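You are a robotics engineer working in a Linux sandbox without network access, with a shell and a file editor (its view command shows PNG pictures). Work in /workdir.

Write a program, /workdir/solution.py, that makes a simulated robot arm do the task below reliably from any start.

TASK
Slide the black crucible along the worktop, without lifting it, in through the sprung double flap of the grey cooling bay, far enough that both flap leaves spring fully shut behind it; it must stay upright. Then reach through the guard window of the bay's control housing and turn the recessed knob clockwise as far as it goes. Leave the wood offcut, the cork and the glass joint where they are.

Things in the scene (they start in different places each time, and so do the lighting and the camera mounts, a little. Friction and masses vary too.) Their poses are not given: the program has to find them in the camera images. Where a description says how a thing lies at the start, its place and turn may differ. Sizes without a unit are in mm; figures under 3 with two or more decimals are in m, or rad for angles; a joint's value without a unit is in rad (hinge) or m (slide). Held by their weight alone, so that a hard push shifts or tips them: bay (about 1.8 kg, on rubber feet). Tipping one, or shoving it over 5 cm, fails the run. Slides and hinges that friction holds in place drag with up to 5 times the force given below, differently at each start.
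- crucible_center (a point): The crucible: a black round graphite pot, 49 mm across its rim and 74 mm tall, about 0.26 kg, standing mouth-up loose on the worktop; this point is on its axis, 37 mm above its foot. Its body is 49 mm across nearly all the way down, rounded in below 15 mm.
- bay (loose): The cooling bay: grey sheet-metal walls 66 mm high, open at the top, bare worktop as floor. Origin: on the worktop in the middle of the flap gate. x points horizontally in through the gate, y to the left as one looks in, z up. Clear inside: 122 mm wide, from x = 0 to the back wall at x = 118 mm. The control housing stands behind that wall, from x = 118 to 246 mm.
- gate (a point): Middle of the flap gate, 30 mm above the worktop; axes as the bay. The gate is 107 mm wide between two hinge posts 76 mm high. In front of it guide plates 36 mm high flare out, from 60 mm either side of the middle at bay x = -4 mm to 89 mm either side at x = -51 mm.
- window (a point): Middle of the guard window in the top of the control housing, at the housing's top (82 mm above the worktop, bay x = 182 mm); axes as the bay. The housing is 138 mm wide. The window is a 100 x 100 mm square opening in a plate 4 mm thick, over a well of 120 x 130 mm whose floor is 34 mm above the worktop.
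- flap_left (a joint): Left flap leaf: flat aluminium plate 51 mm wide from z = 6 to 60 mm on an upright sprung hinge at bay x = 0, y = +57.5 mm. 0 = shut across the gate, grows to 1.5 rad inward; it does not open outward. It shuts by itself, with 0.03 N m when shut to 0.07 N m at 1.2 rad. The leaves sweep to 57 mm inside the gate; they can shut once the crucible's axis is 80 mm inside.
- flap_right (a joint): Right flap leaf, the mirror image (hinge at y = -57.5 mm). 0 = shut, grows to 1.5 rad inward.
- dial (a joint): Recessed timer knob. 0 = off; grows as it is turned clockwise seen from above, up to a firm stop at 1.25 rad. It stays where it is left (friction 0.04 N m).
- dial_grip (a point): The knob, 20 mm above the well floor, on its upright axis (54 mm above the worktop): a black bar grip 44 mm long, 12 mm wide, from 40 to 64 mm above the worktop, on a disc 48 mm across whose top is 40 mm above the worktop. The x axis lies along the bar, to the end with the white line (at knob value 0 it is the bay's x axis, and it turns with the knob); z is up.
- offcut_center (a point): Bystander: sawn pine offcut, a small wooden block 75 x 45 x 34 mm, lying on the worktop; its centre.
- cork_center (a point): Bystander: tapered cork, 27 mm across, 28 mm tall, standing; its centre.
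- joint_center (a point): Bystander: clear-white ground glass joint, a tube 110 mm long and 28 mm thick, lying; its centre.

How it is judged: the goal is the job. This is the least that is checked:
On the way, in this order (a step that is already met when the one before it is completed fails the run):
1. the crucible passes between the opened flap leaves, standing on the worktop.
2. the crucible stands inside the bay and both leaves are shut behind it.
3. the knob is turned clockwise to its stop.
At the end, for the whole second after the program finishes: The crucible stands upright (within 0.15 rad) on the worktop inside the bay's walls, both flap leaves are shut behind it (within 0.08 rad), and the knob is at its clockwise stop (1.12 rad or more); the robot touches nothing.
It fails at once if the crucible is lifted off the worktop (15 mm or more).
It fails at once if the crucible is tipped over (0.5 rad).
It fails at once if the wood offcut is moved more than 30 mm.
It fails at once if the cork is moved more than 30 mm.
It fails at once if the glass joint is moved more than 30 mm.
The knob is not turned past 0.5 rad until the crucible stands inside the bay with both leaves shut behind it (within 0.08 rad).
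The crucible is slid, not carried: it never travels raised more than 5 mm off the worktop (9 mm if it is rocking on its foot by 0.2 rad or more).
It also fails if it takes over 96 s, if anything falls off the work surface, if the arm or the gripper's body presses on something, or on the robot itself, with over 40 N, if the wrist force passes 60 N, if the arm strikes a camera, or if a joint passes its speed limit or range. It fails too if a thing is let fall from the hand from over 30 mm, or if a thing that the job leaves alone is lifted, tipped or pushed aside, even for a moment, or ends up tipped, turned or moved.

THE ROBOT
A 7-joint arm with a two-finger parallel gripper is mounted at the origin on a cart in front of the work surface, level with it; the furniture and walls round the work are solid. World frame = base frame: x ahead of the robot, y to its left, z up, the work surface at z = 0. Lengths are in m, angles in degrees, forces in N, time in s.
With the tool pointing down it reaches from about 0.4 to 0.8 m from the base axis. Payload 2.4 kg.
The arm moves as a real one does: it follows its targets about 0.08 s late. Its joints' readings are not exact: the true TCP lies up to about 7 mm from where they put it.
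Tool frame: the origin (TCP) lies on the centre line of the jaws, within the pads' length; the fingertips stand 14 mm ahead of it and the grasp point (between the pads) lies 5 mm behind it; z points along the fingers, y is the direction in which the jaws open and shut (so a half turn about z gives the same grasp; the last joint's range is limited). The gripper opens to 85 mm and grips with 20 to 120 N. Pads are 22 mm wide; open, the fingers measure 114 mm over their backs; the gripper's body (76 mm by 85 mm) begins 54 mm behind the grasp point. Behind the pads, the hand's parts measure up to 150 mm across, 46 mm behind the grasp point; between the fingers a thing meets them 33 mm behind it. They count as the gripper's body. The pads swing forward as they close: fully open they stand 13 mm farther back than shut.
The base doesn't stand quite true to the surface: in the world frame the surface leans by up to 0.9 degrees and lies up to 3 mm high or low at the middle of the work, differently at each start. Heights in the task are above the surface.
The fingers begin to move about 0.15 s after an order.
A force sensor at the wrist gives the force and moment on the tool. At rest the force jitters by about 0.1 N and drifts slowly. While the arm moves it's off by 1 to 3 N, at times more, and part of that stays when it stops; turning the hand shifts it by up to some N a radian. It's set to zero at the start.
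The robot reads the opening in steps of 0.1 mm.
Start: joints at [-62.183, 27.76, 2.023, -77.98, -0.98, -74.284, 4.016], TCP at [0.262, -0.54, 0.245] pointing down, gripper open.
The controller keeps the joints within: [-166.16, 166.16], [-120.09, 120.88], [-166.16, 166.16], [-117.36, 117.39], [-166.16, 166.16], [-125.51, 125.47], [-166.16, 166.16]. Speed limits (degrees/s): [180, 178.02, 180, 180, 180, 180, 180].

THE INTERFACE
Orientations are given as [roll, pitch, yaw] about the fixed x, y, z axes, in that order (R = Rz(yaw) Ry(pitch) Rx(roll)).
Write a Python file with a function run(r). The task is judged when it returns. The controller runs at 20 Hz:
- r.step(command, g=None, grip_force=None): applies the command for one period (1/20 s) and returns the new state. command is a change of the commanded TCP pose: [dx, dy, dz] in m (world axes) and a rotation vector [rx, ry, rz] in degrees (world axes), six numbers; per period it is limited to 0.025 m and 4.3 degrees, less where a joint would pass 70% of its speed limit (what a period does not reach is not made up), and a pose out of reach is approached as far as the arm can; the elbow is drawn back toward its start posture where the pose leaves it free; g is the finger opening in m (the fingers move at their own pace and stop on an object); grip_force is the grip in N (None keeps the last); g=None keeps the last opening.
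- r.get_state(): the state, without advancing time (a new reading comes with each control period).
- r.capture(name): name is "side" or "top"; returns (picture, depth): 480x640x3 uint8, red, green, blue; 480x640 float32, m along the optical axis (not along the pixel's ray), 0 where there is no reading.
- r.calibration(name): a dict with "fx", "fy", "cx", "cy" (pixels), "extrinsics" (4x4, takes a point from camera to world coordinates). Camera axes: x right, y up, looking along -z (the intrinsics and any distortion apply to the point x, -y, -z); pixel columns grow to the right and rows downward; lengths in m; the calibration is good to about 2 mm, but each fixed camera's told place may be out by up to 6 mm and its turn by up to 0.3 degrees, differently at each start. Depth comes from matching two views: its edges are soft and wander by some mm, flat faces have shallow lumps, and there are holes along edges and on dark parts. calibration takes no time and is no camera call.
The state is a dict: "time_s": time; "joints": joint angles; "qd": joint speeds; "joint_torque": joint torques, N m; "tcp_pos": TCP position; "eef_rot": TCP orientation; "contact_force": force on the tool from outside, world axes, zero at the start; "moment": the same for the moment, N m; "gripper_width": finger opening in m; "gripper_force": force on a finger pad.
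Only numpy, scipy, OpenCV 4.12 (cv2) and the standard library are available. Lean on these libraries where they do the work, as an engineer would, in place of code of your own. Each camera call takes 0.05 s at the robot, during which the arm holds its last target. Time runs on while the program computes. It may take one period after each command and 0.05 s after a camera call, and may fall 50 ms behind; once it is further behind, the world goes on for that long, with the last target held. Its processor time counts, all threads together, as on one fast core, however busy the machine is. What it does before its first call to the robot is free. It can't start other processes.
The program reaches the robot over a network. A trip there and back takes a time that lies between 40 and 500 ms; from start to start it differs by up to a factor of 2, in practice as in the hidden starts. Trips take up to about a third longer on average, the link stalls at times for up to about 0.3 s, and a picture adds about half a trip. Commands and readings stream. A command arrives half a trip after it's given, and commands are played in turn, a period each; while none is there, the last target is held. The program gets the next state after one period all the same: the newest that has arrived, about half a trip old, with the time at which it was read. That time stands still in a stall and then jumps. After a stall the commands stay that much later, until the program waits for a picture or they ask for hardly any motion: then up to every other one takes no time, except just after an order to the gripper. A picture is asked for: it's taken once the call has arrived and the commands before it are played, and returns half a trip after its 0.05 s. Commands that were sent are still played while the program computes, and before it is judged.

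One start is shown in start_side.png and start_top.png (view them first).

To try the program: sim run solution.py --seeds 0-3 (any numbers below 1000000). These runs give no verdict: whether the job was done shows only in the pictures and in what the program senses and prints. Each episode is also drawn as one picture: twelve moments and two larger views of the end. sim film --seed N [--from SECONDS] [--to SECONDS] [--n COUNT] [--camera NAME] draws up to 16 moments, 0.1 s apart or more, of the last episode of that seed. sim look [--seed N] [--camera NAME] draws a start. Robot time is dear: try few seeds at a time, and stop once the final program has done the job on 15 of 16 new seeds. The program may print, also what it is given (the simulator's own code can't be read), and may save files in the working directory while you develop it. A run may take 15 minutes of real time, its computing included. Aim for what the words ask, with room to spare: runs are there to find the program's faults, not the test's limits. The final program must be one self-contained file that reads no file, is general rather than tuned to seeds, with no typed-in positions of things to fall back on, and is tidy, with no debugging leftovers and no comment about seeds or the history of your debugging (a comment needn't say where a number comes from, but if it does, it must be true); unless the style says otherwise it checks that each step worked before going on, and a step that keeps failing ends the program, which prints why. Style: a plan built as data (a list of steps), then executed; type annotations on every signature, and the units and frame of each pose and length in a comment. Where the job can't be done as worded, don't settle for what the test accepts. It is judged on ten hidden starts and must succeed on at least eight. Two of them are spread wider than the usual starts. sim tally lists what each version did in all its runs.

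View /workdir/start_side.png

View /workdir/start_top.png

```bash
cd /workdir; ls -la; sim --help; nproc; python3 -V
```

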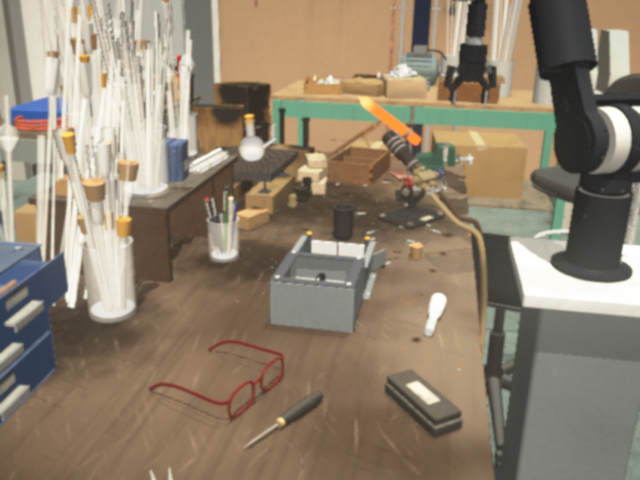

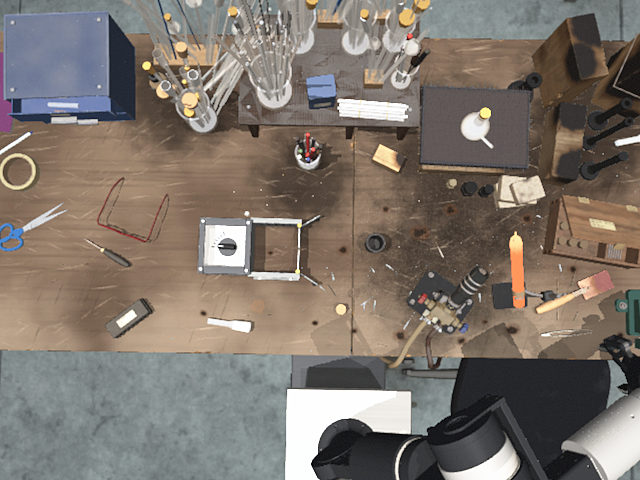

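```text
total 908
drwxr-xr-x  3 agent agent   4096 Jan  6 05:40 .
drwxr-xr-x 23 root  root    4096 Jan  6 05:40 ..
drwxr-xr-x  2 agent agent   4096 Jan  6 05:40 pics
-rw-r--r--  1 agent agent 412609 Jan  1  1970 start_side.png
-rw-r--r--  1 agent agent 501666 Jan  1  1970 start_top.png
usage: sim [-h] {run,look,film,tally} ...

positional arguments:
  {run,look,film,tally}

options:
  -h, --help            show this help message and exit
4
Python 3.13.15
```

```bash
cd /workdir; sim run --help; sim look --help; sim film --help; sim tally --help; ls pics; python3 -c "import scipy,cv2,numpy;print(scipy.__version__,numpy.__version__)"; pip list 2>/dev/null
```

```bash
cd /workdir; for s in 1 2 3 4 5 6; do sim look --seed $s --camera top; done; ls pics
```

```text
usage: sim run [-h] [--seeds SEEDS] [--film] program

positional arguments:
  program

options:
  -h, --help     show this help message and exit
  --seeds SEEDS
  --film
usage: sim look [-h] [--seed SEED] [--camera CAMERA]

options:
  -h, --help       show this help message and exit
  --seed SEED
  --camera CAMERA
usage: sim film [-h] [--seed SEED] [--from START] [--to STOP] [--n N]
                [--camera CAMERA]

options:
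  -h, --help       show this help message and exit
  --seed SEED
  --from START
  --to STOP
  --n N
  --camera CAMERA
usage: sim tally [-h] [program]

positional arguments:
  program

options:
  -h, --help  show this help message and exit
1.16.1 2.3.5
```

```text
picture: /workdir/pics/look_1.png
picture: /workdir/pics/look_2.png
picture: /workdir/pics/look_3.png
picture: /workdir/pics/look_4.png
picture: /workdir/pics/look_5.png
picture: /workdir/pics/look_6.png
look_1.png
look_2.png
look_3.png
look_4.png
look_5.png
look_6.png
```

```bash
cd /workdir; python3 -c "
import cv2,numpy as np
im=[cv2.imread(f'pics/look_{i}.png') for i in range(1,7)]
print(im[0].shape)
cv2.imwrite('m.png',np.vstack([np.hstack(im[i:i+2]) for i in (0,2,4)]))"
cat > grab.py <<'E'
import numpy as np, pickle, time, os
def run(r):
    out={'st':r.get_state()}
    for n in ('top','side'):
        out[n]=[r.capture(n) for _ in range(3)]
        out[n+'_cal']=r.calibration(n)
    out['st2']=r.get_state()
    print(out['st'],out['st2']['time_s'],out['top_cal'],out['side_cal'])
    k=len([f for f in os.listdir('/workdir/data')])
    pickle.dump(out,open(f'/workdir/data/g{time.time():.2f}.pkl','wb'))
E
mkdir -p data; sim run grab.py --seeds 0-3; ls data
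```

View /workdir/m.png

```text
(480, 640, 3)
seed 0: ran (2.99 s)
  peaks (forces smoothed over 0.04 s; joint_speed as a share of its limit): {'wrist_N': 0.02, 'joint_speed': 0.0}
  printed:
    {'time_s': 0.0, 'joints': array([-62.18252894,  27.7608692 ,   2.02675544, -78.02918581,
            -0.97444317, -74.28467491,   4.01660741]), 'qd': array([-0.14857178, -0.05324807, -0.1075653 , -0.00042997,  0.06511404,
            0.22361434,  0.02120694]), 'joint_torque': array([-1.93073283e-01, -3.88698858e+01, -1.57795129e+00,  1.42974915e+01,
           -6.41047855e-01,  2.54223797e-02,  2.80947566e-02]), 'tcp_pos': array([ 0.26184417, -0.53942674,  0.24490353]), 'eef_rot': array([-1.79997900e+02,  5.80441714e-02, -6.41056780e+01]), 'contact_force': array([0., 0., 0.]), 'moment': array([-0.00405777, -0.00262471, -0.00610352]), 'gripper_force': 0.0, 'gripper_width': 0.085384} 1.6083 {'fx': 537.8504128111875, 'fy': 537.8504128111875, 'cx': 316.07990484110013, 'cy': 247.93044097946202, 'extrinsics': array([[ 0.00267329,  0.99628073, -0.08612524,  0.42030883],
           [-0.99997449,  0.00209283, -0.00682926,  0.09139594],
           [-0.00662361,  0.0861413 ,  0.99626091,  1.39065069],
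           [ 0.        ,  0.        ,  0.        ,  1.        ]])} {'fx': 653.3145178402144, 'fy': 653.3145178402144, 'cx': 328.1901052890817, 'cy': 226.28993398942825, 'extrinsics': array([[-0.98597433,  0.03855003, -0.16238383,  0.29851865],
           [-0.16627578, -0.31076403,  0.93583016,  1.32108057],
           [-0.01438677,  0.94970501,  0.3128153 ,  0.49683871],
           [ 0.        ,  0.        ,  0.        ,  1.        ]])}
seed 1: ran (3.22 s)
  peaks (forces smoothed over 0.04 s; joint_speed as a share of its limit): {'wrist_N': 0.03, 'joint_speed': 0.0}
  printed:
    {'time_s': 0.0, 'joints': array([-62.1845506 ,  27.8180356 ,   2.02602963, -78.02907272,
            -0.97470641, -74.28422167,   4.01639434]), 'qd': array([-0.12127751, -0.00830529,  0.1454232 ,  0.12344345,  0.08777758,
            0.10186813,  0.0696437 ]), 'joint_torque': array([ 3.49662380e-01, -3.48106424e+01, -1.34007780e+00,  1.43070967e+01,
           -5.82050735e-01,  3.01368665e-02,  2.76035749e-02]), 'tcp_pos': array([ 0.26180832, -0.53942143,  0.24430716]), 'eef_rot': array([ 1.79999629e+02,  1.14584419e-01, -6.41080626e+01]), 'contact_force': array([0., 0., 0.]), 'moment': array([ 0.00602302, -0.01378039,  0.00407707]), 'gripper_force': 0.0, 'gripper_width': 0.085384} 1.825 {'fx': 537.8504128111875, 'fy': 537.8504128111875, 'cx': 316.07990484110013, 'cy': 247.93044097946202, 'extrinsics': array([[-0.01920961,  0.99859288, -0.0494293 ,  0.43691199],
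           [-0.99979454, -0.01886576,  0.0074137 ,  0.09345217],
           [ 0.00647075,  0.04956156,  0.99875011,  1.38440363],
           [ 0.        ,  0.        ,  0.        ,  1.        ]])} {'fx': 653.3145178402144, 'fy': 653.3145178402144, 'cx': 328.1901052890817, 'cy': 226.28993398942825, 'extrinsics': array([[-0.98868934,  0.05348923, -0.14011525,  0.32228364],
           [-0.14989536, -0.32142333,  0.93499648,  1.3305947 ],
           [ 0.00497593,  0.94542368,  0.32580561,  0.5083441 ],
           [ 0.        ,  0.        ,  0.        ,  1.        ]])}
seed 2: ran (2.96 s)
  peaks (forces smoothed over 0.04 s; joint_speed as a share of its limit): {'wrist_N': 0.02, 'joint_speed': 0.0}
  printed:
    {'time_s': 0.0, 'joints': array([-62.18180266,  27.76096925,   2.02680629, -78.02917559,
            -0.97448306, -74.28430062,   4.01646027]), 'qd': array([ 0.08777427,  0.04078311,  0.10148634, -0.14231945,  0.04189946,
            0.06555516,  0.03465623]), 'joint_torque': array([-3.19175439e-01, -3.88503406e+01, -1.66222519e+00,  1.42991481e+01,
           -6.39877075e-01,  2.81350718e-02, -4.87216700e-03]), 'tcp_pos': array([ 0.26185229, -0.5394251 ,  0.24490254]), 'eef_rot': array([-1.79997892e+02,  5.77587011e-02, -6.41047489e+01]), 'contact_force': array([0., 0., 0.]), 'moment': array([ 0.00151688,  0.00791364, -0.00431007]), 'gripper_force': 0.0, 'gripper_width': 0.085384} 1.5917 {'fx': 537.8504128111875, 'fy': 537.8504128111875, 'cx': 316.07990484110013, 'cy': 247.93044097946202, 'extrinsics': array([[-0.02934519,  0.99585225, -0.08612285,  0.40226979],
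           [-0.99944495, -0.03059165, -0.01318883,  0.07009822],
           [-0.01576876,  0.08568802,  0.99619722,  1.41124603],
           [ 0.        ,  0.        ,  0.        ,  1.        ]])} {'fx': 653.3145178402144, 'fy': 653.3145178402144, 'cx': 328.1901052890817, 'cy': 226.28993398942825, 'extrinsics': array([[-0.98575101,  0.02811675, -0.16584451,  0.3197149 ],
           [-0.16585419, -0.32692621,  0.93038252,  1.3198404 ],
           [-0.02805959,  0.94463152,  0.32693112,  0.51379915],
           [ 0.        ,  0.        ,  0.        ,  1.        ]])}
seed 3: ran (2.93 s)
  peaks (forces smoothed over 0.04 s; joint_speed as a share of its limit): {'wrist_N': 0.02, 'joint_speed': 0.0}
  printed:
    {'time_s': 0.0, 'joints': array([-62.18107736,  27.76094995,   2.02709982, -78.02907353,
            -0.97411295, -74.28410089,   4.01649665]), 'qd': array([ 0.01393135,  0.07010311, -0.03229486, -0.06860419, -0.00225853,
           -0.06936209,  0.00862228]), 'joint_torque': array([-7.31760370e-01, -3.92097293e+01, -1.80443026e+00,  1.42058842e+01,
           -6.54465731e-01,  2.14350131e-02,  3.39512060e-02]), 'tcp_pos': array([ 0.26186423, -0.53942144,  0.24490292]), 'eef_rot': array([-1.79997379e+02,  5.74676620e-02, -6.41039020e+01]), 'contact_force': array([0., 0., 0.]), 'moment': array([-0.00400858, -0.00557265, -0.00852155]), 'gripper_force': 0.0, 'gripper_width': 0.085384} 1.5583 {'fx': 537.8504128111875, 'fy': 537.8504128111875, 'cx': 316.07990484110013, 'cy': 247.93044097946202, 'extrinsics': array([[-0.01241491,  0.99635446, -0.08440183,  0.40032252],
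           [-0.99989177, -0.01303665, -0.00681927,  0.07829647],
           [-0.00789473,  0.08430803,  0.99640846,  1.40309597],
           [ 0.        ,  0.        ,  0.        ,  1.        ]])} {'fx': 653.3145178402144, 'fy': 653.3145178402144, 'cx': 328.1901052890817, 'cy': 226.28993398942825, 'extrinsics': array([[-0.98149713,  0.07211679, -0.17737687,  0.29059288],
           [-0.19116086, -0.31585728,  0.92935015,  1.32051781],
           [ 0.01099597,  0.94606202,  0.32379892,  0.49832564],
           [ 0.        ,  0.        ,  0.        ,  1.        ]])}
4 run
g1799214083.32.pkl
g1799214083.80.pkl
g1799214085.83.pkl
g1799214088.10.pkl
```

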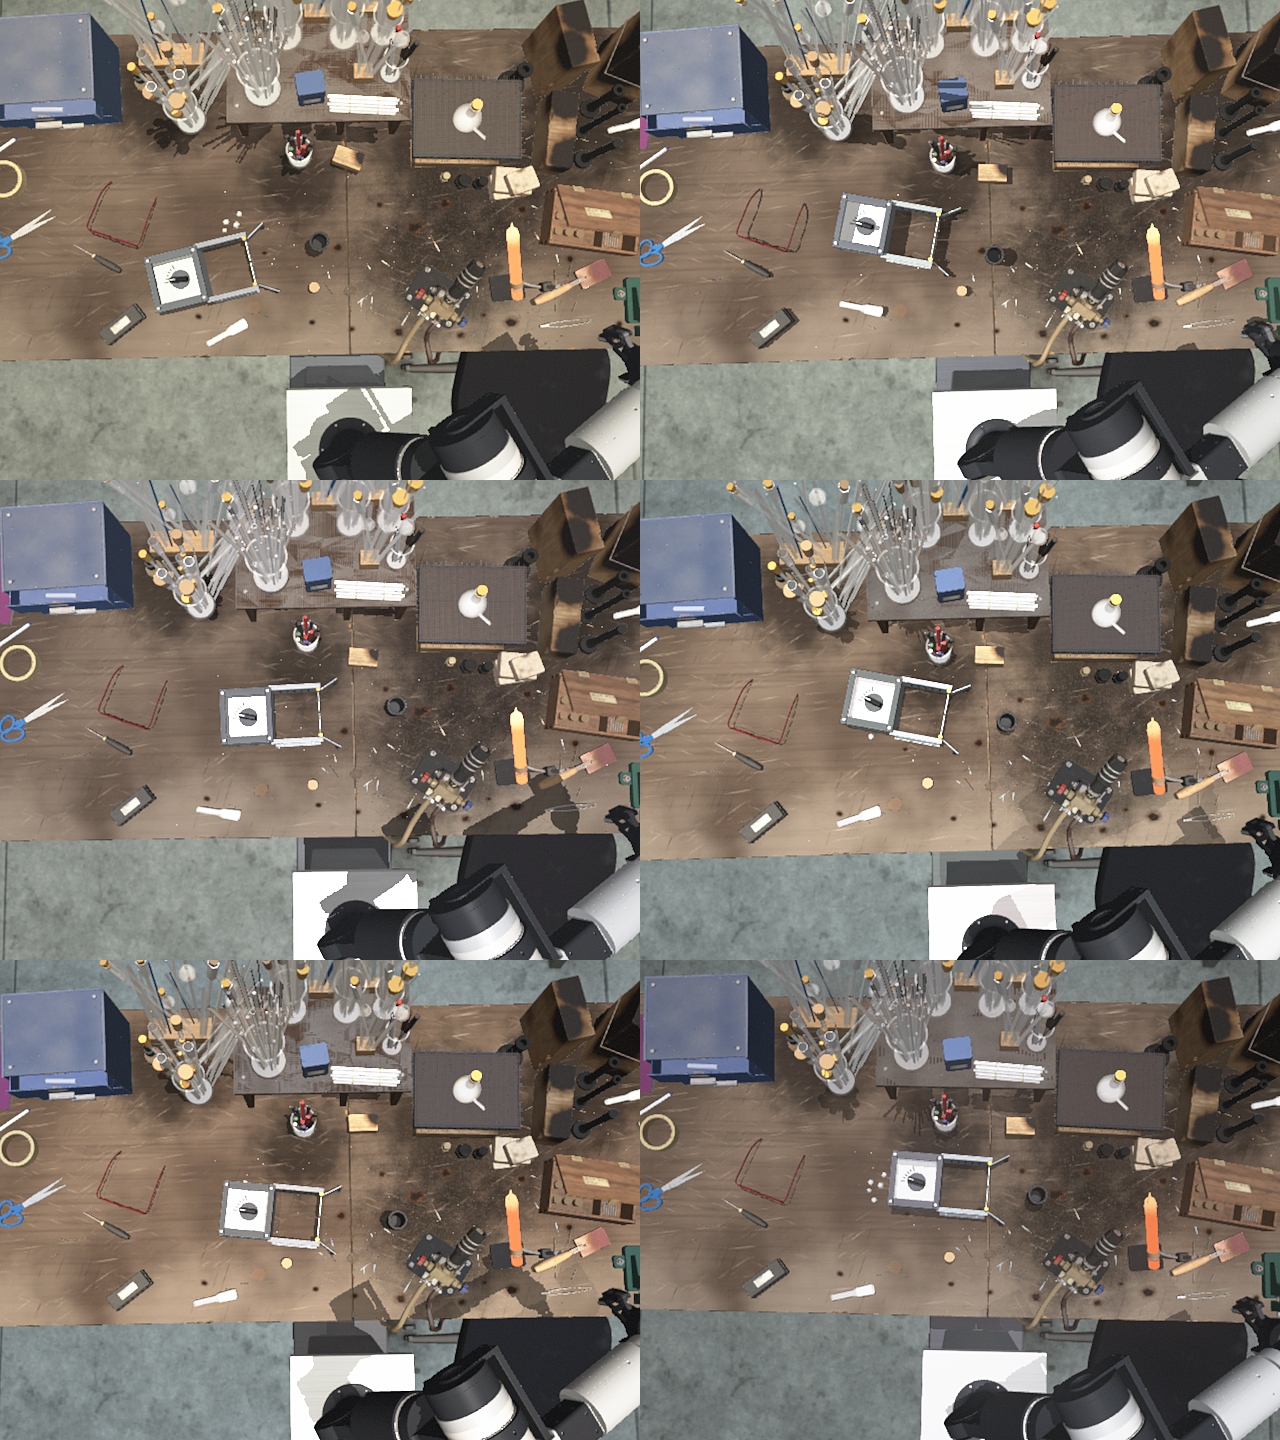

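```bash
cd /workdir; cat > viz.py <<'E'
import pickle,glob,cv2,numpy as np
def cloud(d,c):
    v,u=np.mgrid[:480,:640]
    p=np.stack([(u-c['cx'])/c['fx']*d,-(v-c['cy'])/c['fy']*d,-d],-1)
    E=c['extrinsics'];return p@E[:3,:3].T+E[:3,3]
if __name__=='__main__':
  rows=[];rows2=[]
  for f in sorted(glob.glob('data/g*.pkl'))[:3]:
    o=pickle.load(open(f,'rb'))
    for n,R,sl in (('top',rows,np.s_[170:330,130:420]),('side',rows2,np.s_[185:345,190:480])):
        im,d=o[n][0];P=cloud(d,o[n+'_cal'])
        z=cv2.applyColorMap(np.clip((P[...,2]+.01)/.11*255,0,255).astype('u1'),cv2.COLORMAP_TURBO);z[d==0]=0
        R.append(cv2.resize(np.hstack([im[...,::-1][sl],z[sl]]),None,fx=3,fy=3,interpolation=cv2.INTER_NEAREST))
        d2=o[n][1][1];m=(d>0)&(d2>0);print(n,np.median(abs(d-d2)[sl][m[sl]]),np.std(im.astype(float)-o[n][1][0]))
  cv2.imwrite('a.png',np.vstack(rows));cv2.imwrite('b.png',np.vstack(rows2))
E
python3 viz.py
```

View /workdir/a.png

View /workdir/b.png

```text
top 0.0035142899 2.0252947740695193
side 0.004507184 1.4114031935611786
top 0.003369987 1.8275508400583165
side 0.004680276 1.4169379605655923
top 0.003235817 1.7903963057466898
side 0.004532099 1.475269479065648
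```

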